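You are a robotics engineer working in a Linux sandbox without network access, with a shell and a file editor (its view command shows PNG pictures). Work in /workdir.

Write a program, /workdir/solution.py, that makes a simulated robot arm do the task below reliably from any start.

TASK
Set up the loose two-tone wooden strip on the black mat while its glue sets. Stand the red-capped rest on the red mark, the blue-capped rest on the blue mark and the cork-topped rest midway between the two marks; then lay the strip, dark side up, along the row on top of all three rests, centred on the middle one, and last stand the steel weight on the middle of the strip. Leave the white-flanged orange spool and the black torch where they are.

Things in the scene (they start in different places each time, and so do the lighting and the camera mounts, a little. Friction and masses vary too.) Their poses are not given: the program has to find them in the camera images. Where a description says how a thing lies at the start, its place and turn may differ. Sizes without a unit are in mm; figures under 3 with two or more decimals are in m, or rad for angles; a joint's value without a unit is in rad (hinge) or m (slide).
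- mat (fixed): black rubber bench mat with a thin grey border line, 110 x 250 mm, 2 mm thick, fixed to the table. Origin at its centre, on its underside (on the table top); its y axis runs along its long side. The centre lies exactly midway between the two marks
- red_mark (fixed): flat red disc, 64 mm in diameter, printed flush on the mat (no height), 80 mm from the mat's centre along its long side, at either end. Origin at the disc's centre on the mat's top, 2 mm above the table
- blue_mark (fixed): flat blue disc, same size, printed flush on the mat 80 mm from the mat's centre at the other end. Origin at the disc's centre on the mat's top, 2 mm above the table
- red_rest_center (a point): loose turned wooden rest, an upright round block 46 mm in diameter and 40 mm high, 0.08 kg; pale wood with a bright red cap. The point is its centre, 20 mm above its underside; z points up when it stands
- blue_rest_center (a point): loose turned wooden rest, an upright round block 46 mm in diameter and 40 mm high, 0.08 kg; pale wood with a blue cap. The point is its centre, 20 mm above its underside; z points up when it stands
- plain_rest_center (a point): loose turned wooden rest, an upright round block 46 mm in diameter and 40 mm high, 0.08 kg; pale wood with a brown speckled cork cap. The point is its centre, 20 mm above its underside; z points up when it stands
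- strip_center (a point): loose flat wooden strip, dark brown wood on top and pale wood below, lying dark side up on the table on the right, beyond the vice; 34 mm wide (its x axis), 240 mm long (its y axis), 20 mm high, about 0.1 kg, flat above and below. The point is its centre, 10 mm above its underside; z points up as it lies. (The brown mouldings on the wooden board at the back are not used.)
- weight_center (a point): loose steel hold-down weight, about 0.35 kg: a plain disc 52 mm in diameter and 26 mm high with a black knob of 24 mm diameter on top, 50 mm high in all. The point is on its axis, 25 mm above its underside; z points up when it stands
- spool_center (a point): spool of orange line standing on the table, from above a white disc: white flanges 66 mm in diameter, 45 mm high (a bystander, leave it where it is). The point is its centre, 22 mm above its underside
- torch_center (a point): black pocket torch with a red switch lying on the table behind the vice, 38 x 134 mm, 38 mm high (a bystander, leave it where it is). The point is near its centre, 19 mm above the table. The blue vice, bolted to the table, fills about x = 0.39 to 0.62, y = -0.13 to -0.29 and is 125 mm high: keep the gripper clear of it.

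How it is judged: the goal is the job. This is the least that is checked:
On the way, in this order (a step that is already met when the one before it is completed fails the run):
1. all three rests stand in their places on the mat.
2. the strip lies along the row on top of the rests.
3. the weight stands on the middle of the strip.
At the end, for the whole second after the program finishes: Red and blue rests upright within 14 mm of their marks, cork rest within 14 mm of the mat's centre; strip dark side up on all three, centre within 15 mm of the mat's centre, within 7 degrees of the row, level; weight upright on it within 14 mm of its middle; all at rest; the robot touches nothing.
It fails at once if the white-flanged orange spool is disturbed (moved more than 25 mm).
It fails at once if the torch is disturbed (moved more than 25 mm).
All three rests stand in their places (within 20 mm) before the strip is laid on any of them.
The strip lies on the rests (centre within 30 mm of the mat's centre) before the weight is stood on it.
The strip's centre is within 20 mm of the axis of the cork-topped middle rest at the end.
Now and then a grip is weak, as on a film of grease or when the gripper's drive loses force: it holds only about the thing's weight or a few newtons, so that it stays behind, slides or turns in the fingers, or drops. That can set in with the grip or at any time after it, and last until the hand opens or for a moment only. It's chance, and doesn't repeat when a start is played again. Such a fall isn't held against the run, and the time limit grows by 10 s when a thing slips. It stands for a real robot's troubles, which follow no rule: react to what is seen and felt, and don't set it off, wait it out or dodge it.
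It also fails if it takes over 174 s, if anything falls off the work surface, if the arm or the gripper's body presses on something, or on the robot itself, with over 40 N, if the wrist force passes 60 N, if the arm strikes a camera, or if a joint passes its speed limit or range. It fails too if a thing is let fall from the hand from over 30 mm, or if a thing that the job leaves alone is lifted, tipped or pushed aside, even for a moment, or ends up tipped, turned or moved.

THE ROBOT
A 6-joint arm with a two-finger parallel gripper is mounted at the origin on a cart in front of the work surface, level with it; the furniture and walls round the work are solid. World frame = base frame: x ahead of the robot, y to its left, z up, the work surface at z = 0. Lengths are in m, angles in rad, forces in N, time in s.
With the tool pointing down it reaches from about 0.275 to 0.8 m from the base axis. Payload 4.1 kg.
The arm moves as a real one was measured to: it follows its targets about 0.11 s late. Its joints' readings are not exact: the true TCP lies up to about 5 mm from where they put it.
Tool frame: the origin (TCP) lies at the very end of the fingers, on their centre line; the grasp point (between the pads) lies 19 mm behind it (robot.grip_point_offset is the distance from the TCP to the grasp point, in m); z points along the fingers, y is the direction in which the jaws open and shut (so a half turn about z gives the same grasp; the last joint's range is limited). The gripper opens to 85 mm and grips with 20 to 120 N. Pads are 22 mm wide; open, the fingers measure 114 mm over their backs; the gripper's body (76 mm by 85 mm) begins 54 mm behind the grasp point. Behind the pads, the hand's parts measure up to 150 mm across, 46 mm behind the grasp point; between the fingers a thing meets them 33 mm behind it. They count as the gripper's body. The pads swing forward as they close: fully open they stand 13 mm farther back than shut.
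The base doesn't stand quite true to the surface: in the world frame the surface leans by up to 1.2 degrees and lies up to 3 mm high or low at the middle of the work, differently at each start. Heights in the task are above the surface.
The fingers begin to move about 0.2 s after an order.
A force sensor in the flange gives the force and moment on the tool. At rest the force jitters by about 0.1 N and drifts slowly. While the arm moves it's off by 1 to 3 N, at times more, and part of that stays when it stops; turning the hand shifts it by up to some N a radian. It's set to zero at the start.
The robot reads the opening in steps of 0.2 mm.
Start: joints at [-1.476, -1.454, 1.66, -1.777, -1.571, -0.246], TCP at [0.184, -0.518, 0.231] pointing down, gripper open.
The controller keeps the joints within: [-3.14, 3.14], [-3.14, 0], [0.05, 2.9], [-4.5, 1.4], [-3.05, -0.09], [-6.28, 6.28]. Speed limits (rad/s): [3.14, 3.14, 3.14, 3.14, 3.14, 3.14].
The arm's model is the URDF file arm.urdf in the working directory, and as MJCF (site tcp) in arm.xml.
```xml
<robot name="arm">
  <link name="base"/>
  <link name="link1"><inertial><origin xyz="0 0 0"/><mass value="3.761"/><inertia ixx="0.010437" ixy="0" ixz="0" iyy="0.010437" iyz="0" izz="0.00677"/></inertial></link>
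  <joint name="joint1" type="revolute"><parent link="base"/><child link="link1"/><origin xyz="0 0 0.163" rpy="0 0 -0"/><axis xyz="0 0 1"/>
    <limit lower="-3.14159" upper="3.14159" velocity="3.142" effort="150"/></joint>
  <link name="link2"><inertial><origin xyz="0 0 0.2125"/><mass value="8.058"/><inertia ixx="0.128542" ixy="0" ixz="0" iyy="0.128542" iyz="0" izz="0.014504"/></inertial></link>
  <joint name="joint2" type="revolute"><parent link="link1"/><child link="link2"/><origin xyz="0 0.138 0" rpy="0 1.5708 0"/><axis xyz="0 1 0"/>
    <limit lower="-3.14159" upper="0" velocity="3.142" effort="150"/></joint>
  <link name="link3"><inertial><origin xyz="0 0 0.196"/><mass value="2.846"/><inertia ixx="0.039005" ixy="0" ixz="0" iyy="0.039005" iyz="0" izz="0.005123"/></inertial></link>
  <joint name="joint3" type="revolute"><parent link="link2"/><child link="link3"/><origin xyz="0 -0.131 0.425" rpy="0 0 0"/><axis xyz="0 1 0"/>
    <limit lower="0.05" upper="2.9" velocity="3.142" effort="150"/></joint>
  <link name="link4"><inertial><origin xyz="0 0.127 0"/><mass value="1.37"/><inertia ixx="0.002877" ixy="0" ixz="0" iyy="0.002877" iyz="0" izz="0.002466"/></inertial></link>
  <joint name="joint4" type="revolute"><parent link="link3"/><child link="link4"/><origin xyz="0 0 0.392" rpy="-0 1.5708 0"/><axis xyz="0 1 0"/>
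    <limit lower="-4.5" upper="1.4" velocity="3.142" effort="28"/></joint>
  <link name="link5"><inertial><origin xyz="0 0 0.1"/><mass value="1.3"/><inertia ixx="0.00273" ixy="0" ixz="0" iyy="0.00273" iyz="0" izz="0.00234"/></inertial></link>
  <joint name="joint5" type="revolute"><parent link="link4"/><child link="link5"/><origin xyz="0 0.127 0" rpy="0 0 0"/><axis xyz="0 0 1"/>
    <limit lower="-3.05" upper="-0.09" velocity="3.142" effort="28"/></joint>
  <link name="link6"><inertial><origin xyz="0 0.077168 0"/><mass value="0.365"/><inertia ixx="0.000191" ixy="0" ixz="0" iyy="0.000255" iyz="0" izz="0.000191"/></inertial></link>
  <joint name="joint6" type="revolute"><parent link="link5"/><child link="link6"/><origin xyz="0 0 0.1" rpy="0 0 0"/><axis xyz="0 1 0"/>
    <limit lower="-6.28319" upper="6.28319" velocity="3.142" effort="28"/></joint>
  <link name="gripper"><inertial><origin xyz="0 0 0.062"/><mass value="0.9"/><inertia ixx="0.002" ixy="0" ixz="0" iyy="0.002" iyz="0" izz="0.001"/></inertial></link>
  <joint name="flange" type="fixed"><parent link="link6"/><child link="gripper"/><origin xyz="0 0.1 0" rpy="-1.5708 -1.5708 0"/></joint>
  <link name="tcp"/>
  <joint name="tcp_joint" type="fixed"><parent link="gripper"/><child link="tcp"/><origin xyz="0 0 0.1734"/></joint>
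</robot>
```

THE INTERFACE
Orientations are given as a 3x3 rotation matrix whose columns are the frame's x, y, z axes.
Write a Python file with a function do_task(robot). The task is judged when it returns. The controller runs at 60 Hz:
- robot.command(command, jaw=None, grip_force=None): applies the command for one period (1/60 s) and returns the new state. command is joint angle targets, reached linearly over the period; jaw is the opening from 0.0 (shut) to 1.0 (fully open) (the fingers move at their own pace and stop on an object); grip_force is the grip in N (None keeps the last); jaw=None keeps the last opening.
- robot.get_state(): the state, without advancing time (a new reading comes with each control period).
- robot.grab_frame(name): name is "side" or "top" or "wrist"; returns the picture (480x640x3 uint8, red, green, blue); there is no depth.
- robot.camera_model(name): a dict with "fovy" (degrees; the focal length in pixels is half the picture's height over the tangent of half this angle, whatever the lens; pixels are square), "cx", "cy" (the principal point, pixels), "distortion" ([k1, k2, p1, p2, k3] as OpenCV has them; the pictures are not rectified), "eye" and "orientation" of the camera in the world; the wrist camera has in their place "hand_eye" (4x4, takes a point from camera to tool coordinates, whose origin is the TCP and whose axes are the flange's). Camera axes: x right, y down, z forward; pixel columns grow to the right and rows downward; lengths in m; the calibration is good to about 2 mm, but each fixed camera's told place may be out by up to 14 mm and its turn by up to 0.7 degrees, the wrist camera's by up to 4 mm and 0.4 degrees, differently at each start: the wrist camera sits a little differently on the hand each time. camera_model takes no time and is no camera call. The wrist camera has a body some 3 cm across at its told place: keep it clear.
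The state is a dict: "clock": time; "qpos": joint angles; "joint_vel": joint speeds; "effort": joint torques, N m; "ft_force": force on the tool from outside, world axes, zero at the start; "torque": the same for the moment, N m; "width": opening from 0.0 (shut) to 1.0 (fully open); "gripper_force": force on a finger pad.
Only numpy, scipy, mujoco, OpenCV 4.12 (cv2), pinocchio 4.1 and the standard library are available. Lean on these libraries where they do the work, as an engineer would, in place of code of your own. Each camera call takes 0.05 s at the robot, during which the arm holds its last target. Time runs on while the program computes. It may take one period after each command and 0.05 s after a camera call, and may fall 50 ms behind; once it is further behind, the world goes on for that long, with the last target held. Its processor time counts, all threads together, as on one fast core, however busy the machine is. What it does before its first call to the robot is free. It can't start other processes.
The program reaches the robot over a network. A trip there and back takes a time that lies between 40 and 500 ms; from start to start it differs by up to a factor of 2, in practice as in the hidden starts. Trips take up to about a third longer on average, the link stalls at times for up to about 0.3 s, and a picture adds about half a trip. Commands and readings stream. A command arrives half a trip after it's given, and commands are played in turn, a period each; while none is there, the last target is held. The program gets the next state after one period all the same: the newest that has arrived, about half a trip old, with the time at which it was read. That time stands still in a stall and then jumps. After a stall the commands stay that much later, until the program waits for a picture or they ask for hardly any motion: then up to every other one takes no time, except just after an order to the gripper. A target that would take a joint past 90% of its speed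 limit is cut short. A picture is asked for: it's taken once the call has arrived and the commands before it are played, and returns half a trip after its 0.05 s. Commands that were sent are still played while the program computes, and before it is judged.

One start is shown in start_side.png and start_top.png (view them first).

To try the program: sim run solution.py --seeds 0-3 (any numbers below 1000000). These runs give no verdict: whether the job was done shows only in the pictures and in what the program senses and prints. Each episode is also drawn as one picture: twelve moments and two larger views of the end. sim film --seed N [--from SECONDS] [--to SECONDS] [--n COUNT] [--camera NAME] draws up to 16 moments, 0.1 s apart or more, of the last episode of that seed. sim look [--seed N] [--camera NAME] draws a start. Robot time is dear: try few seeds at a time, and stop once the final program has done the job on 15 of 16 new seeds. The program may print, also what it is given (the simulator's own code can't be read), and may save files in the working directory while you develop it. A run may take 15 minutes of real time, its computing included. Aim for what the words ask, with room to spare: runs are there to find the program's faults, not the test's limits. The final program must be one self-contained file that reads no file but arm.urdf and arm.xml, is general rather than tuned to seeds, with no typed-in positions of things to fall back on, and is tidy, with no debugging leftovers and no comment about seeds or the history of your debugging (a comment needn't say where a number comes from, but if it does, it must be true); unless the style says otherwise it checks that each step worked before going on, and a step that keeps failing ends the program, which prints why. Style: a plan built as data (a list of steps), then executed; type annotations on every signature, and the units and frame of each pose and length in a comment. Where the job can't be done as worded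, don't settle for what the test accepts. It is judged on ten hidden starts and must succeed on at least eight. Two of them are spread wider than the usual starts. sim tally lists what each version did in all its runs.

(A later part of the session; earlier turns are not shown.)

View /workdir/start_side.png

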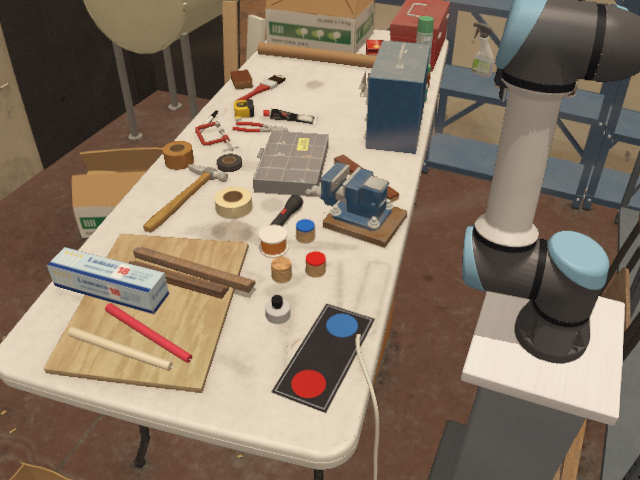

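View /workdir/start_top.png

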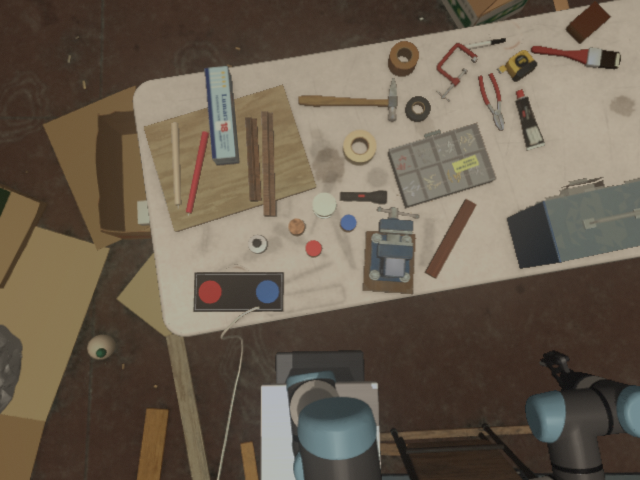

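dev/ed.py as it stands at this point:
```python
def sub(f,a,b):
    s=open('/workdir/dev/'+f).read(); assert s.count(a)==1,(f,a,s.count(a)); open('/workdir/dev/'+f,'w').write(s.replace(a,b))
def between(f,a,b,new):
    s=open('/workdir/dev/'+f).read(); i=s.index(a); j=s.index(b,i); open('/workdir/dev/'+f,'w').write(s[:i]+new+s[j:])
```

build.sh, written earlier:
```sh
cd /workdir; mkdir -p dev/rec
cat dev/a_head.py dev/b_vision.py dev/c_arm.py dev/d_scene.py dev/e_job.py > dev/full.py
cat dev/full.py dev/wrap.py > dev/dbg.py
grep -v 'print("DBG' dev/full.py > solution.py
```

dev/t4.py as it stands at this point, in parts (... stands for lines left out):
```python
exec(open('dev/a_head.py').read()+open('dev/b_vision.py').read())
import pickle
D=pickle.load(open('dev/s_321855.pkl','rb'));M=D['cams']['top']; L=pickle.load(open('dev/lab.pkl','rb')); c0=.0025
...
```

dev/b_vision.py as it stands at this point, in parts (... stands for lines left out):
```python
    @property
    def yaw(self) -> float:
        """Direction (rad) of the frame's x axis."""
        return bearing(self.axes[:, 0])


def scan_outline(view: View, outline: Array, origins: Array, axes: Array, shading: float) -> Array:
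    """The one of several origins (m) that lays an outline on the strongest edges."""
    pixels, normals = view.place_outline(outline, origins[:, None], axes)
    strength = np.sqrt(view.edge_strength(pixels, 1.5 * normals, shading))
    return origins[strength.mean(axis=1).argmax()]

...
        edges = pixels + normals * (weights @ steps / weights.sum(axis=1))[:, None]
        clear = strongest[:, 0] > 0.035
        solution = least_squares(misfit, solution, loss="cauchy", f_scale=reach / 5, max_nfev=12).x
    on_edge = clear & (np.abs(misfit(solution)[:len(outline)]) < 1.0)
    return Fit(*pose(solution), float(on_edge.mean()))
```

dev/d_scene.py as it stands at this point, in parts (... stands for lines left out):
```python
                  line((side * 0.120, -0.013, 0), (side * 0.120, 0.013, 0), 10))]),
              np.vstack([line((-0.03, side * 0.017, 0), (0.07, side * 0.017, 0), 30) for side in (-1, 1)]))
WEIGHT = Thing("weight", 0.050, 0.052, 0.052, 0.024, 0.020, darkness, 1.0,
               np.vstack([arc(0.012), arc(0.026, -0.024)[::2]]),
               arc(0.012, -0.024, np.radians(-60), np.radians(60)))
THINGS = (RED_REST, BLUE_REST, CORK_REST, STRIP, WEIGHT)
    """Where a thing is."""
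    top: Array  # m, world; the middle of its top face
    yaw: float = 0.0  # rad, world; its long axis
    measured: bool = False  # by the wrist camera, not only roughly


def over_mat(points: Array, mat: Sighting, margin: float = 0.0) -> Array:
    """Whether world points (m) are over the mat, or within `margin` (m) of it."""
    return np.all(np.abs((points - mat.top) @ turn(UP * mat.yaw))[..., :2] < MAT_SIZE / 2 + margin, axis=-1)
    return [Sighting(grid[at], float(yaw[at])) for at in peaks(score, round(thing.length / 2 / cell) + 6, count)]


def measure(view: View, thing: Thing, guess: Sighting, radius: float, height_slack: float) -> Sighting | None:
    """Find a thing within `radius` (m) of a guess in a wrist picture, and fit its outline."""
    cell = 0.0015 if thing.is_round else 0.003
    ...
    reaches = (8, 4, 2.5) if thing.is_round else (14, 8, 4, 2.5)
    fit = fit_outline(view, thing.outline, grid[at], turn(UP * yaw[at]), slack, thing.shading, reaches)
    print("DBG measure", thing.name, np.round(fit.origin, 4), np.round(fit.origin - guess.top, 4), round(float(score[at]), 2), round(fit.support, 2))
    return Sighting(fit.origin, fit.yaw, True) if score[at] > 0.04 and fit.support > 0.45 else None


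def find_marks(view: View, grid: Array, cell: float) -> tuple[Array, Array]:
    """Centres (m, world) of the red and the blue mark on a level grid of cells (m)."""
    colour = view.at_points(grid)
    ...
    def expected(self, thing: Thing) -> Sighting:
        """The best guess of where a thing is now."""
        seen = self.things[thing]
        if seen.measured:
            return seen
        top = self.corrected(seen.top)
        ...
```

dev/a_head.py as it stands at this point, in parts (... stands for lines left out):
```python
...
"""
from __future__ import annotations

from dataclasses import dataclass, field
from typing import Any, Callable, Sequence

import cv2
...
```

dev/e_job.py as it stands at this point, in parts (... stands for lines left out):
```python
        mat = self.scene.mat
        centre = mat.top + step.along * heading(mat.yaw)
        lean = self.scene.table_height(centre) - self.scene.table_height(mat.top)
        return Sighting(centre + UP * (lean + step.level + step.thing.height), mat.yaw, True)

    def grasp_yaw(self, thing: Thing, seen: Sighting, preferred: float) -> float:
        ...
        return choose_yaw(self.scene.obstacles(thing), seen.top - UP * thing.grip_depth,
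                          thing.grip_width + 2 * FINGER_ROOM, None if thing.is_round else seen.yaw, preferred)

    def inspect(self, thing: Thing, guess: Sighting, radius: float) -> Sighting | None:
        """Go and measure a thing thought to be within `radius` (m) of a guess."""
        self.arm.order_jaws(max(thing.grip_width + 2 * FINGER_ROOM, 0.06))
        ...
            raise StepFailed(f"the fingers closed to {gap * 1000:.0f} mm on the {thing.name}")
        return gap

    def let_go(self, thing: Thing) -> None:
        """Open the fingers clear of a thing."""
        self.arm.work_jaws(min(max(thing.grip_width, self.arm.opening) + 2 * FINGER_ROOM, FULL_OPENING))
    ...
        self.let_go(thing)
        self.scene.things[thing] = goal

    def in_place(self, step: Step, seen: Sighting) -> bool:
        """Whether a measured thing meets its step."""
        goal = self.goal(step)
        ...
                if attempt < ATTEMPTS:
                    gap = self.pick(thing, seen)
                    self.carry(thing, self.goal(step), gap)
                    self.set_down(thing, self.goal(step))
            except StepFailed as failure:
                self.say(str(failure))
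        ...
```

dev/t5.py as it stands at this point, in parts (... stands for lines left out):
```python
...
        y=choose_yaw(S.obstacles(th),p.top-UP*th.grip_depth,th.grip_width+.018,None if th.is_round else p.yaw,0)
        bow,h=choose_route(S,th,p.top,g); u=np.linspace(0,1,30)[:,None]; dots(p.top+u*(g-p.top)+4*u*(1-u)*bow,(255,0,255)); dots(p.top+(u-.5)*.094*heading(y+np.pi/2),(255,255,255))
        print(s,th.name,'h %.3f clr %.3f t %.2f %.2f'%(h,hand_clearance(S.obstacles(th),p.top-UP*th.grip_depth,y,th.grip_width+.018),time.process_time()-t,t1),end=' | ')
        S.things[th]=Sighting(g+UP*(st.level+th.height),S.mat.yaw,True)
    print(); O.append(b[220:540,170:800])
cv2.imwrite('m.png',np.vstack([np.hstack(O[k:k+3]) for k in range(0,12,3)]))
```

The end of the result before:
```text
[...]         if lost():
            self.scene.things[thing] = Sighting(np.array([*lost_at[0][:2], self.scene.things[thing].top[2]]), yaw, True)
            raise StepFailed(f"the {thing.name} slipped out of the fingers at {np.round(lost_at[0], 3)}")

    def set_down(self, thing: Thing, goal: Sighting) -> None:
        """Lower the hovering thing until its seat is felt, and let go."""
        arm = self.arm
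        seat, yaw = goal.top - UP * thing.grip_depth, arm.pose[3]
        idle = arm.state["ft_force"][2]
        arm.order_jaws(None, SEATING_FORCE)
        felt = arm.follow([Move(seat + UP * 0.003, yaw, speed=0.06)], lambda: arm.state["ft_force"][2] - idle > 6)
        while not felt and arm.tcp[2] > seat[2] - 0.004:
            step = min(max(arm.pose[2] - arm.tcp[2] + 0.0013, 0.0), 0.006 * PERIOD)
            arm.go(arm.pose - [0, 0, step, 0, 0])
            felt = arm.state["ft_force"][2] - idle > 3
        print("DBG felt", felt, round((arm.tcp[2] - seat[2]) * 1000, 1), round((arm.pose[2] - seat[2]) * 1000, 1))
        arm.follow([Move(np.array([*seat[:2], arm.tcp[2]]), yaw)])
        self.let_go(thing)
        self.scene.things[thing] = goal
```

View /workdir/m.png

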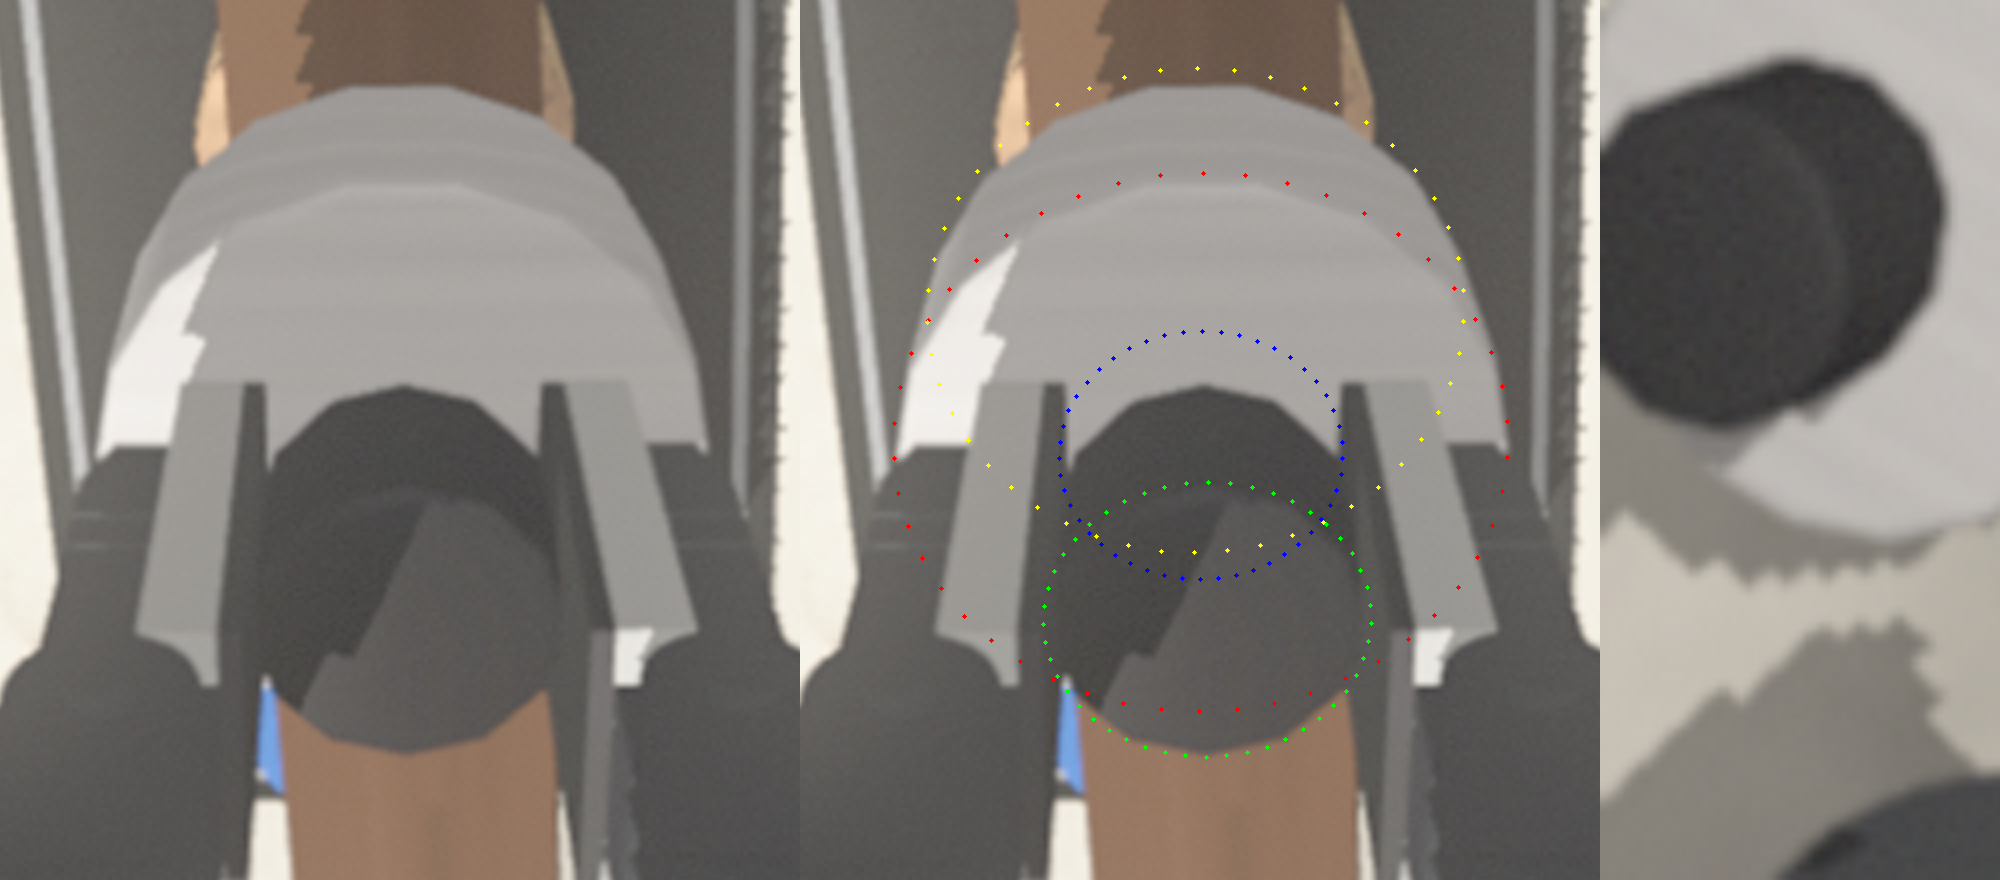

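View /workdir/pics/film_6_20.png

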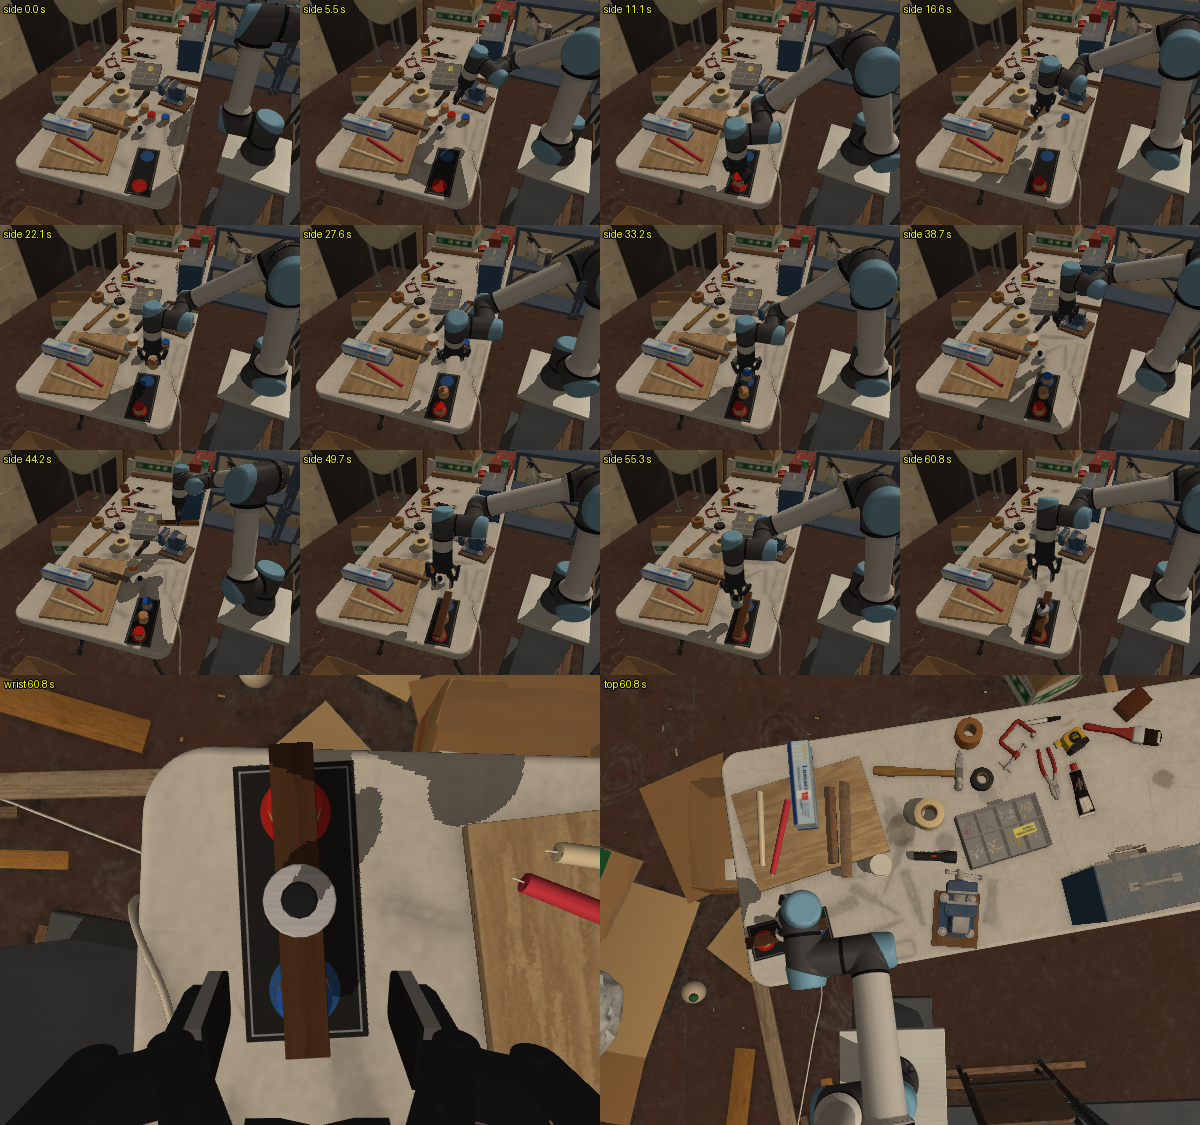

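```bash
cd /workdir/dev; python - <<'E'
from ed import *
sub('b_vision.py','''    on_edge = clear & (np.abs(misfit(solution)[:len(outline)]) < 1.0)
''','''    allowed = max(1.0, 0.0005 * view.focal / np.linalg.norm(origin - view.eye))  # px
    on_edge = clear & (np.abs(misfit(solution)[:len(outline)]) < allowed)
''')
sub('b_vision.py','''        return bearing(self.axes[:, 0])
''','''        return bearing(self.axes[:, 0])

    @property
    def pitch(self) -> float:
        """Rise (rad) of the frame's x axis."""
        return float(np.arcsin(self.axes[2, 0]))
''')
between('d_scene.py','               np.vstack([arc(0.012), arc(0.026','THINGS =','''               np.vstack([arc(0.0118), arc(0.0256, -0.024)[::2]]),
               np.vstack([arc(0.0118, -0.0145, -1.0, 1.0)[::2], arc(0.0118, 0, 2.3, 4.0)[::3],
                          arc(0.0256, -0.050, -1.1, 1.1)]))
''')
between('d_scene.py','    measured: bool = False','def over_mat','''    pitch: float = 0.0  # rad; the rise of that axis
    source: Literal["overhead", "wrist", "placed", "dropped"] = "overhead"

    @property
    def axes(self) -> Array:
        """The thing's axes in the world."""
        return turn(UP * self.yaw) @ turn([0, -self.pitch, 0])


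''')
sub('a_head.py','Callable, Sequence','Callable, Literal, Sequence')
sub('d_scene.py','if seen.measured:','if seen.source != "overhead":')
between('d_scene.py','def measure(','def find_marks','''def measure(view: View, thing: Thing, guess: Sighting, radius: float, rises: Sequence[float],
            height_slack: float) -> Sighting | None:
    """Find a thing within `radius` (m) of a guess in a wrist picture, and fit its outline.

    Its top is sought at each of `rises` (m) above the guess, give or take `height_slack` (m).
    """
    cell = max(0.0015 if thing.is_round else 0.003, radius / 40 if not thing.is_round else 0.0)
    half = radius + thing.length / 2 + 0.015
    may_lean = not thing.is_round and len(rises) > 1
    slack = [0.005, 0.005, height_slack, 0, 0.2 * may_lean, 0.05 * (not thing.is_round)]
    reaches = (8, 4, 2.5) if thing.is_round else (14, 8, 4, 2.5)
    fits = []
    for rise in rises:
        grid = plane_grid(guess.top - half, guess.top + half, guess.top[2] + rise, cell)
        score, yaw = thing.score(view.at_points(grid), cell)
        score[np.linalg.norm((grid - guess.top)[..., :2], axis=-1) > radius] = -1
        at = peaks(score, 1, 1)[0]
        if score[at] > 0.04:
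            fits.append(fit_outline(view, thing.outline, grid[at], turn(UP * yaw[at]), slack, thing.shading, reaches))
            print("DBG measure", thing.name, np.round(fits[-1].origin * 1000, 1), np.round((fits[-1].origin - guess.top) * 1000, 1), round(float(score[at]), 2), round(fits[-1].support, 2), round(np.degrees(fits[-1].pitch), 1))
            if fits[-1].support > 0.85:
                break
    best = max(fits, key=lambda fit: fit.support, default=None)
    return Sighting(best.origin, best.yaw, best.pitch, "wrist") if best and best.support > 0.5 else None


''')
sub('d_scene.py','cell = max(0.0015 if thing.is_round else 0.003, radius / 40 if not thing.is_round else 0.0)','cell = 0.0015 if thing.is_round else 0.004')
sub('e_job.py','Sighting(fit.origin, fit.yaw, True)','Sighting(fit.origin, fit.yaw, source="wrist")')
sub('e_job.py','mat.yaw, True)','mat.yaw, source="placed")')
between('e_job.py','    def inspect','    def let_go','''    def inspect(self, thing: Thing, guess: Sighting) -> Sighting | None:
        """Go and measure a thing near a guess, looking twice if it is well away from there."""
        self.arm.order_jaws(max(thing.grip_width + 2 * FINGER_ROOM, 0.06))
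        fallen = guess.source == "dropped"
        perches = [0.0, 0.021, 0.042, 0.08, 0.125] if thing is STRIP else [0.0, 0.062]  # m above the table
        yaw = self.grasp_yaw(thing, guess, self.arm.pose[3])
        slack = 0.0 if thing is WEIGHT else 0.01  # m; the knob is too small to tell its distance
        if fallen:
            view = self.look_down(guess.top, 0.36 if thing.is_round else 0.48, yaw)
            seen = measure(view, thing, guess, 0.16, perches, slack)
        elif thing.hue in (redness, blueness) and over_mat(guess.top, self.scene.mat):
            # From straight above, a cap would merge with the mark under it.
            self.travel(Move(guess.top + UP * 0.085, yaw))
            seen = measure(self.arm.wrist_view(), thing, guess, 0.05, [0.0], 0.0)
        else:
            view = self.look_down(guess.top, 0.26 if thing.is_round else 0.33, yaw)
            rises = [0.0] if thing.is_round or guess.source == "overhead" else [0.0, -0.02, 0.02]
            seen = measure(view, thing, guess, 0.05, rises, slack)
        if seen is not None and (fallen or np.linalg.norm(seen.top - guess.top) > 0.03):
            return self.inspect(thing, seen)
        return seen

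    def locate(self, thing: Thing) -> Sighting:
        """Measure a thing where it is expected, or else wherever the overhead camera suggests."""
        scene = self.scene
        known = scene.things[thing]
        seen = self.inspect(thing, scene.expected(thing))
        if seen is None:
            self.say(f"the {thing.name} is not where it was expected; searching from above")
            self.travel(self.home)
            self.arm.hold(0.2)
            for candidate in overhead_candidates(self.arm.overhead_view(), thing, 3):
                scene.things[thing] = candidate
                seen = self.inspect(thing, replace(scene.expected(thing), source="dropped"))
                if seen is not None:
                    break
            else:
                raise GiveUp(f"the {thing.name} is nowhere to be seen the right way up")
        elif known.source == "overhead":
            scene.corrections.append((known.top, seen.top - known.top))
            if thing is not WEIGHT:
                scene.table_points.append(seen.top - UP * thing.height)
        scene.things[thing] = seen
        return seen

    def pick(self, thing: Thing, seen: Sighting) -> float:
        """Grip a measured thing square to its top; returns the gap (m) between the pads."""
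        arm = self.arm
        yaw = self.grasp_yaw(thing, seen, arm.pose[3])
        tilt = seen.pitch * np.cos(yaw - seen.yaw)
        normal = seen.axes[:, 2]
        tcp = seen.top - normal * thing.grip_depth  # m, world
        print("DBG clearance", round(hand_clearance(self.scene.obstacles(thing), tcp, yaw, thing.grip_width + 2 * FINGER_ROOM), 3), round(np.degrees(yaw)))
        arm.order_jaws(thing.grip_width + 2 * FINGER_ROOM)
        arm.follow([Move(seen.top + normal * max(0.05, arm.pose[2] - seen.top[2] - 0.05), yaw, tilt)])
        idle = arm.state["ft_force"][2]
        if arm.follow([Move(seen.top + normal * 0.008, yaw, tilt, speed=0.25), Move(tcp, yaw, tilt, speed=0.05)],
                      lambda: arm.state["ft_force"][2] - idle > 8):
            arm.follow([Move(seen.top + normal * 0.03, yaw, tilt)])
            raise StepFailed(f"the fingers met something on the way down to the {thing.name}")
        gap = arm.work_jaws(0.0, GRIP_FORCE)
        print("DBG gap", round(gap * 1000, 1), round(arm.state["gripper_force"]), np.round(arm.state["ft_force"][2] - idle, 1))
        if abs(gap - thing.grip_width) > 0.005:
            self.let_go(thing)
            raise StepFailed(f"the fingers closed to {gap * 1000:.0f} mm on the {thing.name}")
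        return gap

''')
sub('a_head.py','dataclass, field','dataclass, field, replace')
between('e_job.py','    def carry','    def in_place','''    def check_grip(self, thing: Thing, gap: float, where: Array) -> None:
        """Fail the attempt if the pads have closed past `gap` (m), noting `where` (m, world) the thing fell."""
        if self.arm.opening < gap - 0.006:
            top = np.array([where[0], where[1], self.scene.table_height(where) + thing.height])
            self.scene.things[thing] = Sighting(top, self.arm.pose[3], source="dropped")
            raise StepFailed(f"the {thing.name} slipped out of the fingers near {np.round(where, 2)}")

    def carry(self, thing: Thing, goal: Sighting, gap: float) -> None:
        """Bring the gripped thing to hover above its goal, watching that it stays in the fingers."""
        arm = self.arm
        start, yaw, tilt = arm.pose[:3], arm.pose[3], arm.pose[4]
        seat = goal.top - UP * thing.grip_depth  # m, world; the TCP when the thing is down
        goal_yaw = self.grasp_yaw(thing, goal, yaw)
        bow, underside = choose_route(self.scene, thing, start, seat)
        height = max(underside + thing.height - thing.grip_depth, start[2] + HOVER, seat[2] + HOVER)
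        print("DBG route", np.round(bow, 3), round(height, 3), round(np.degrees(goal_yaw)))
        last_held = start  # m, world

        def lost() -> bool:
            nonlocal last_held
            if arm.opening > gap - 0.002:
                last_held = arm.tcp
            return arm.opening < gap - 0.006

        arm.follow([Move(np.array([*start[:2], height]), yaw, tilt, speed=0.3),
                    Move(np.array([*seat[:2], height]), goal_yaw, bow=bow),
                    Move(seat + UP * HOVER, goal_yaw, speed=0.25)], lost)
        self.check_grip(thing, gap, last_held)

    def set_down(self, thing: Thing, goal: Sighting, gap: float) -> None:
        """Lower the hovering thing, allowing for how it sits in the fingers, until its seat is felt."""
        arm = self.arm
        hover, yaw = arm.pose[:3], arm.pose[3]
        held = self.held_pose(thing)
        self.check_grip(thing, gap, hover)
        idle = arm.state["ft_force"][2]
        if held is None:
            self.say(f"the {thing.name} cannot be made out in the fingers; feeling for its seat all the way")
            seat, tilt, margin, lead = goal.top - UP * thing.grip_depth, 0.0, HOVER, 0.002
        else:
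            tilt = -held.pitch if abs(held.pitch) > np.radians(3) else 0.0
            in_tool = (held.origin - hover) @ tool_axes(yaw, 0.0)  # m, tool frame
            seat, margin, lead = goal.top - tool_axes(yaw, tilt) @ in_tool, 0.003, 0.0013
        arm.order_jaws(None, SEATING_FORCE)
        felt = arm.follow([Move(seat + UP * margin, yaw, tilt, speed=0.06)],
                          lambda: arm.state["ft_force"][2] - idle > 6)
        # The readings come late, so the target may only be `lead` below them; that bounds the force.
        while not felt and arm.tcp[2] > seat[2] - 0.005:
            arm.go(arm.pose - [0, 0, np.clip(arm.pose[2] - arm.tcp[2] + lead, 0, 0.008 * PERIOD), 0, 0])
            felt = arm.state["ft_force"][2] - idle > 3
        print("DBG felt", felt, round((arm.tcp[2] - seat[2]) * 1000, 1), round((arm.pose[2] - seat[2]) * 1000, 1))
        arm.follow([Move(np.array([*arm.pose[:2], arm.tcp[2]]), yaw, arm.pose[4])])
        self.check_grip(thing, gap, hover)
        self.let_go(thing)
        self.scene.things[thing] = goal

''')
sub('e_job.py','self.set_down(thing, self.goal(step))','self.set_down(thing, self.goal(step), gap)')
sub('t5.py','S.mat.yaw,True','S.mat.yaw,0,"placed"')
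E
cd ..; sh dev/build.sh; time sim run dev/dbg.py --seeds 0-5 > o.txt; grep -v -e 'DBG route' -e 'DBG err' o.txt
```

```text
seed 0: ran (64.84 s, 0.39 s of it while the program computed)
  peaks (forces smoothed over 0.04 s; joint_speed as a share of its limit): {'wrist_N': 25.38, 'joint_speed': 0.89}
  printed:
    DBG mat [0.4943 0.2328 0.0106] [-0.0094 -0.0035  0.0086] 0.9895833333333334 -92.448943417809
    DBG measure blue rest [522.2  19.8  42.8] [ 1.6  3.3 -5.7] 0.61 1.0 0.0
    DBG clearance 0.026 -4
    DBG gap 44.3 45 4.8
    DBG held [ 2.9 -0.2  2.2] [-0.   5.1  0. ] 0.93
    DBG felt True 0.1 -1.1
    DBG measure blue rest [499.9 313.3  52.5] [2.2 0.6 0. ] 0.36 0.77 0.0
      13.9 s  the blue rest is in place
    DBG measure cork rest [454.  -46.1  42.8] [-0.6 -0.8  1.1] 0.39 1.0 0.0
    DBG clearance 0.029 78
    DBG gap 44.3 46 1.4
      19.6 s  the cork rest slipped out of the fingers near [ 0.45 -0.05  0.04]
    DBG measure cork rest [452.7 -45.3  43.2] [-1.2  0.8  0.6] 0.39 1.0 0.0
    DBG measure cork rest [453.4 -45.6  42.8] [ 0.8 -0.3 -0.4] 0.39 1.0 0.0
    DBG clearance 0.03 78
    DBG gap 44.3 46 5.0
    DBG held [-0.6 -0.2  0.5] [ 0.  -0.1 -0. ] 0.88
    DBG felt True -1.5 -2.7
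    DBG measure cork rest [493.4 233.7  50.7] [-0.9  0.9  0.2] 0.38 1.0 0.0
      32.0 s  the cork rest is in place
    DBG measure red rest [441.5  39.7  43.3] [-0.3  0.4 -1.3] 0.61 1.0 0.0
    DBG clearance 0.077 77
    DBG gap 44.5 45 7.2
    DBG held [-0.6 -0.2  0.4] [-0.   0.1 -0. ] 0.89
    DBG felt True -1.0 -2.1
    DBG measure red rest [490.  153.6  48.7] [-0.9  0.8  0. ] 0.28 1.0 0.0
      41.2 s  the red rest is in place
    DBG measure strip [ 551.1 -445.6   19.1] [ 4.5 -4.7  6.3] 0.47 0.97 0.0
    DBG clearance 1.0 -19
    DBG gap 32.7 47 3.0
    DBG held [0.  0.1 2. ] [ 0.   1.7 -0.3] 0.83
    DBG felt True -0.4 -1.6
    DBG measure strip [493.3 234.5  68.3] [-1.   1.8 -2.2] 0.3 0.93 -0.7
      54.4 s  the strip is in place
    DBG measure weight [591.8  94.5  57.1] [0.  0.3 0. ] 0.81 0.64 0.0
    DBG clearance 0.027 57
    DBG gap 21.8 44 4.4
    DBG held [ 0.1  0.1 -2.7] [-0.   0.5  0. ] 0.94
    DBG felt True -2.7 -3.8
    DBG measure weight [493.5 233.6 120.6] [-0.8  0.8  0. ] 0.82 0.86 0.0
      63.5 s  the weight is in place
      63.5 s  done
    TAG 700923
seed 1: ran (64.94 s, 0.28 s of it while the program computed)
  peaks (forces smoothed over 0.04 s; joint_speed as a share of its limit): {'wrist_N': 12.16, 'joint_speed': 0.89}
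  printed:
    The fingers are not clear in the wrist picture; using the camera's told place.
    DBG mat [0.4646 0.2867 0.0056] [ 0.0071 -0.0171  0.0036] 1.0 -63.14218173062105
    DBG measure blue rest [482.  -78.7  41.4] [-0.1 -4.1 -2.1] 0.51 1.0 0.0
    DBG clearance 0.007 87
    DBG gap 44.3 45 7.3
       9.5 s  the blue rest slipped out of the fingers near [ 0.48 -0.08  0.04]
    DBG measure blue rest [479.7 -77.8  39.8] [-2.2  0.9 -1.7] 0.46 1.0 0.0
    DBG measure blue rest [480.1 -78.   41.4] [ 0.4 -0.3  1.7] 0.53 1.0 0.0
    DBG clearance 0.008 87
    DBG gap 44.3 45 4.7
    DBG held [ 2.9  2.4 -3.2] [-0.   4.7 -0. ] 0.9
    DBG felt True 2.2 1.0
    DBG measure blue rest [428.6 360.1  46. ] [0.1 2.  0. ] 0.35 0.52 0.0
      21.5 s  the blue rest is in place
    DBG measure cork rest [553.   49.4  41.2] [ 3.5 -0.2 -1. ] 0.33 1.0 0.0
    DBG clearance 0.03 89
    DBG gap 44.3 45 6.1
    DBG held [2.6 2.4 1.4] [-0.  5.  0.] 0.96
    DBG felt True 2.1 0.9
    DBG measure cork rest [464.2 287.8  46.2] [-0.4  1.1  0.6] 0.33 1.0 0.0
      31.1 s  the cork rest is in place
    DBG measure red rest [444.7  62.3  41.7] [-2.1  0.3 -0.7] 0.5 1.0 0.0
    DBG clearance 0.091 92
    DBG gap 44.3 45 8.9
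    DBG held [2.5 2.3 1.8] [ 0.   4.9 -0. ] 0.96
    DBG felt True 2.0 0.9
    DBG measure red rest [500.3 216.5  45. ] [-0.5  1.2  0. ] 0.24 0.54 0.0
      40.1 s  the red rest is in place
    DBG measure strip [ 536.5 -441.9   21.9] [-1.4 -1.4  3.6] 0.4 1.0 0.0
    DBG clearance 1.0 -23
    DBG gap 32.7 47 1.9
    DBG held [ -0.    0.7 -12.8] [ 0.   0.1 -0. ] 0.52
    DBG felt False -5.0 -6.2
    DBG measure strip [466.2 286.5  63.7] [ 1.6 -0.1 -1.9] 0.24 0.95 0.6
      53.6 s  the strip is in place
    DBG measure weight [581.4 -41.   51.8] [5.2 2.3 0. ] 0.75 0.79 0.0
    DBG clearance 0.018 -64
    DBG gap 21.8 44 3.7
    DBG held [ 0.7  2.2 -1.1] [ 0.   1.7 -0. ] 0.94
    DBG felt True -1.3 -2.5
    DBG measure weight [464.5 287.1 115.6] [-0.2  0.4  0. ] 0.78 0.93 0.0
      63.6 s  the weight is in place
      63.6 s  done
    TAG 874417
seed 2: ran (59.7 s, 0.53 s of it while the program computed)
  peaks (forces smoothed over 0.04 s; joint_speed as a share of its limit): {'wrist_N': 26.73, 'joint_speed': 0.79}
  printed:
    DBG mat [0.4675 0.3032 0.0088] [-0.0125 -0.0081  0.0068] 1.0 -90.48282033819075
    DBG measure blue rest [406.6 123.   39.9] [ 1.6  3.6 -6.9] 0.58 1.0 0.0
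    DBG clearance 0.051 -1
    DBG gap 44.3 45 6.4
    DBG held [-0.4 -0.1  1.4] [0.  0.3 0. ] 0.93
    DBG felt True -2.8 -4.0
    DBG measure blue rest [468.8 381.5  51.4] [ 0.6 -1.6  0. ] 0.29 0.85 0.0
      13.9 s  the blue rest is in place
    DBG measure cork rest [579.3 135.9  42.3] [ 0.8  1.8 -0.2] 0.4 1.0 0.0
    DBG clearance 0.025 -17
    DBG gap 44.5 45 4.6
    DBG held [0.3 0.  0.2] [-0.   0.6 -0. ] 0.99
    DBG felt True 2.7 1.5
    DBG measure cork rest [466.9 302.1  49.4] [-0.6 -1.1  0.6] 0.4 1.0 0.0
      23.5 s  the cork rest is in place
    DBG measure red rest [577.3 -60.6  39.7] [0.8 1.5 3.8] 0.58 1.0 0.0
    DBG clearance 0.019 78
    DBG gap 44.3 46 5.9
    DBG held [-0.8  0.   0.5] [-0. -0.  0.] 1.0
    DBG felt True -1.2 -2.4
    DBG measure red rest [466.8 224.   46.8] [-0.   0.8  0. ] 0.33 0.79 0.0
      35.0 s  the red rest is in place
    DBG measure strip [ 509.  -396.5   15.3] [-0.4 -2.6  5.8] 0.44 1.0 0.0
    DBG clearance 0.026 9
    DBG gap 32.7 47 3.4
    DBG held [0.  0.  0.2] [ 0.  -0.1 -0. ] 0.9
    DBG felt True -1.9 -3.2
    DBG measure strip [467.5 304.4  67.6] [ 0.   1.2 -1.2] 0.25 0.86 -0.1
      48.5 s  the strip is in place
    DBG measure weight [435.6  -3.8  50.3] [3.8 5.4 0. ] 0.59 0.82 0.0
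    DBG clearance 0.086 90
    DBG gap 22.0 44 6.0
    DBG held [ 0.  -0.2 -0.8] [-0.   0.7 -0. ] 0.97
    DBG felt True -2.0 -3.1
    DBG measure weight [467.5 303.3 118.8] [-0.   0.1  0. ] 0.56 0.92 0.0
      58.4 s  the weight is in place
      58.4 s  done
    TAG 483467
seed 3: ran (57.1 s, 0.38 s of it while the program computed)
  peaks (forces smoothed over 0.04 s; joint_speed as a share of its limit): {'wrist_N': 52.21, 'joint_speed': 0.66}
  printed:
    DBG mat [0.4663 0.1881 0.0023] [0.0001 0.0106 0.0003] 1.0 -74.79519496803957
    DBG measure blue rest [607.1 -32.   38.8] [-0.5 -2.6 -1.4] 0.51 1.0 0.0
    DBG clearance 0.024 -57
    DBG gap 44.3 47 4.2
    DBG held [ 3.  -0.1  2.6] [0.  4.8 0. ] 0.97
    DBG felt True 0.7 -0.5
    DBG measure blue rest [446.1 263.9  42.7] [ 0.7 -1.4  0. ] 0.29 0.69 0.0
      14.4 s  the blue rest is in place
    DBG measure cork rest [464.2  -4.7  35.6] [-0.5  1.4 -3.8] 0.36 1.0 0.0
    DBG clearance 0.025 -97
    DBG gap 44.5 45 7.7
    DBG held [ 3.2 -0.2  2.6] [-0.   5.5  0. ] 0.93
    DBG felt True 1.4 0.2
    DBG measure cork rest [466.3 187.3  42.6] [-0.1 -0.8  0.3] 0.38 1.0 0.0
      24.1 s  the cork rest is in place
    DBG measure red rest [576.8 160.4  40.1] [ 1.9  0.3 -1.6] 0.49 1.0 0.0
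    DBG clearance 0.026 -26
    DBG gap 44.5 45 4.8
    DBG held [ 3.2 -0.1  1.9] [0.  4.3 0. ] 0.97
    DBG felt True 1.8 0.6
    DBG measure red rest [487.8 110.6  41.2] [ 0.5 -0.2  0. ] 0.28 0.69 0.0
      33.6 s  the red rest is in place
    DBG measure strip [ 505.3 -404.9   10.5] [0.4 0.7 0. ] 0.39 0.81 0.0
    DBG clearance 0.035 -9
    DBG gap 33.1 50 35.8
    DBG held [-0.  -0.1  4.1] [-0.  -1.1  0. ] 0.98
    DBG felt True -0.9 -2.1
    DBG measure strip [465.1 191.8  60.3] [-1.2  3.7 -2. ] 0.26 0.94 -0.3
      46.2 s  the strip is in place
    DBG measure weight [565.4  37.3  48.7] [ 0.4 -1.9  0. ] 0.51 0.79 0.0
    DBG clearance 0.041 -74
    DBG gap 22.0 44 2.8
    DBG held [0.1 0.3 0. ] [-0.   1.2  0. ] 0.97
    DBG felt True -2.9 -4.1
    DBG measure weight [466.2 187.8 112.3] [-0.1 -0.2  0. ] 0.46 0.88 0.0
      55.8 s  the weight is in place
      55.8 s  done
    TAG 671478
seed 4: ran (59.18 s, 0.18 s of it while the program computed)
  peaks (forces smoothed over 0.04 s; joint_speed as a share of its limit): {'wrist_N': 25.34, 'joint_speed': 0.76}
  printed:
    DBG mat [0.4873 0.3031 0.0077] [ 0.0085 -0.0044  0.0057] 1.0 -90.43936571420701
    DBG measure blue rest [496.9 -27.8  42.6] [ 0.9 -3.5 -3. ] 0.53 1.0 0.0
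    DBG clearance 0.024 -51
    DBG gap 44.5 45 5.2
    DBG held [-0.3 -0.1  1.2] [ 0.  1. -0.] 0.99
    DBG felt True -2.7 -3.9
    DBG measure blue rest [488.6 382.3  48.4] [ 0.7 -0.9  0. ] 0.3 0.75 0.0
      14.9 s  the blue rest is in place
    DBG measure cork rest [529.2  76.   42.1] [ 2.4  3.5 -1.5] 0.37 1.0 0.0
    DBG clearance 0.026 -4
    DBG gap 44.3 46 4.1
    DBG held [-0.1 -0.1  1.4] [ 0.   1.2 -0. ] 0.97
    DBG felt True -1.7 -2.9
    DBG measure cork rest [487.5 303.3  47.3] [ 0.2  0.2 -0.3] 0.39 1.0 0.0
      25.1 s  the cork rest is in place
    DBG measure red rest [424.2 127.4  42.9] [-1.4 -0.2 -1.5] 0.47 1.0 0.0
    DBG clearance 0.049 -55
    DBG gap 44.3 45 5.7
    DBG held [-0.1 -0.1  1. ] [0. 1. 0.] 1.0
    DBG felt True -1.0 -2.2
    DBG measure red rest [487.  223.2  46.8] [0.4 0.  0. ] 0.25 0.94 0.0
      34.3 s  the red rest is in place
    DBG measure strip [ 571.1 -418.    24.8] [ 6.2 -6.9  7.1] 0.45 1.0 0.0
    DBG clearance 0.047 -45
    DBG gap 32.7 47 1.0
    DBG held [-0.  -0.1  0.5] [-0.   0.5 -0. ] 0.97
    DBG felt True -2.4 -3.6
    DBG measure strip [486.6 305.2  65.3] [-0.7  2.  -2.3] 0.27 0.95 -1.5
      48.0 s  the strip is in place
    DBG measure weight [456.2  41.1  53.5] [-1.5  1.9  0. ] 0.69 0.72 0.0
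    DBG clearance 0.107 89
    DBG gap 22.0 44 4.4
    DBG held [-0.4  0.1 -0.4] [0. 1. 0.] 0.98
    DBG felt True -2.9 -4.0
    DBG measure weight [486.6 303.5 117.7] [-0.6  0.4  0. ] 0.72 0.96 0.0
      57.8 s  the weight is in place
      57.8 s  done
    TAG 601542
seed 5: ran (61.53 s, 0.28 s of it while the program computed)
  peaks (forces smoothed over 0.04 s; joint_speed as a share of its limit): {'wrist_N': 26.48, 'joint_speed': 0.89}
  printed:
    DBG mat [0.4713 0.2839 0.0097] [-0.0012 -0.0011  0.0077] 1.0 95.58718393332941
    DBG measure red rest [549.5 -34.6  39.1] [ 3.3 -1.  -8.5] 0.46 1.0 0.0
    DBG clearance 0.019 2
    DBG gap 44.5 45 6.3
    DBG held [-0.4 -0.2  0.7] [ 0.   0.5 -0. ] 1.0
    DBG felt True -2.4 -3.6
    DBG measure red rest [464.3 363.4  51.7] [ 0.8 -0.1  0. ] 0.29 0.92 0.0
      15.1 s  the red rest is in place
    DBG measure cork rest [414.6 -65.2  38.1] [ 0.4 -0.7 -1.2] 0.31 1.0 0.0
    DBG clearance 0.021 87
    DBG gap 44.5 45 9.7
    DBG held [-0.9 -0.   0.5] [-0.  -0.5 -0. ] 1.0
    DBG felt True -2.0 -3.1
    DBG measure cork rest [471.1 284.8  49.7] [-0.2  0.9  0. ] 0.43 1.0 0.0
      26.8 s  the cork rest is in place
    DBG measure blue rest [509.7 122.8  42.2] [-1.1  2.2 -1.1] 0.51 1.0 0.0
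    DBG clearance 0.054 86
    DBG gap 44.2 47 4.2
    DBG held [-1.1 -0.   0.2] [ 0.  -0.5  0. ] 0.99
    DBG felt True -1.4 -2.6
    DBG measure blue rest [478.9 205.6  47.5] [-0.1  1.4  0. ] 0.34 0.75 0.0
      36.2 s  the blue rest is in place
    DBG measure strip [ 534.  -431.9   13.5] [ 2.5 -4.9  5.3] 0.48 0.96 0.0
    DBG clearance 0.065 -3
    DBG gap 32.7 46 4.3
    DBG held [-0.  -0.1 -0.4] [-0.  -0.6  0. ] 0.97
    DBG felt True -2.1 -3.3
    DBG measure strip [471.  283.8  67.1] [-0.2 -0.1 -2.6] 0.25 0.94 1.3
      49.9 s  the strip is in place
    DBG measure weight [462.5   9.7  51.1] [-1.5 -0.8  0. ] 0.76 0.81 0.0
    DBG clearance 0.092 97
    DBG gap 21.8 44 4.7
    DBG held [-0.7 -0.1 -2. ] [-0.  -0.3 -0. ] 0.94
    DBG felt True -3.1 -4.2
    DBG measure weight [470.9 284.8 119.7] [-0.4  0.9  0. ] 0.58 0.89 0.0
      60.2 s  the weight is in place
      60.2 s  done
    TAG 769234
seed 0 drawn, picture: /workdir/pics/film_12_0.png
seed 1 drawn, picture: /workdir/pics/film_12_1.png
seed 2 drawn, picture: /workdir/pics/film_12_2.png
seed 3 drawn, picture: /workdir/pics/film_12_3.png
seed 4 drawn, picture: /workdir/pics/film_12_4.png
seed 5 drawn, picture: /workdir/pics/film_12_5.png
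6 run

real	5m3.617s
user	0m0.037s
sys	0m0.009s
```

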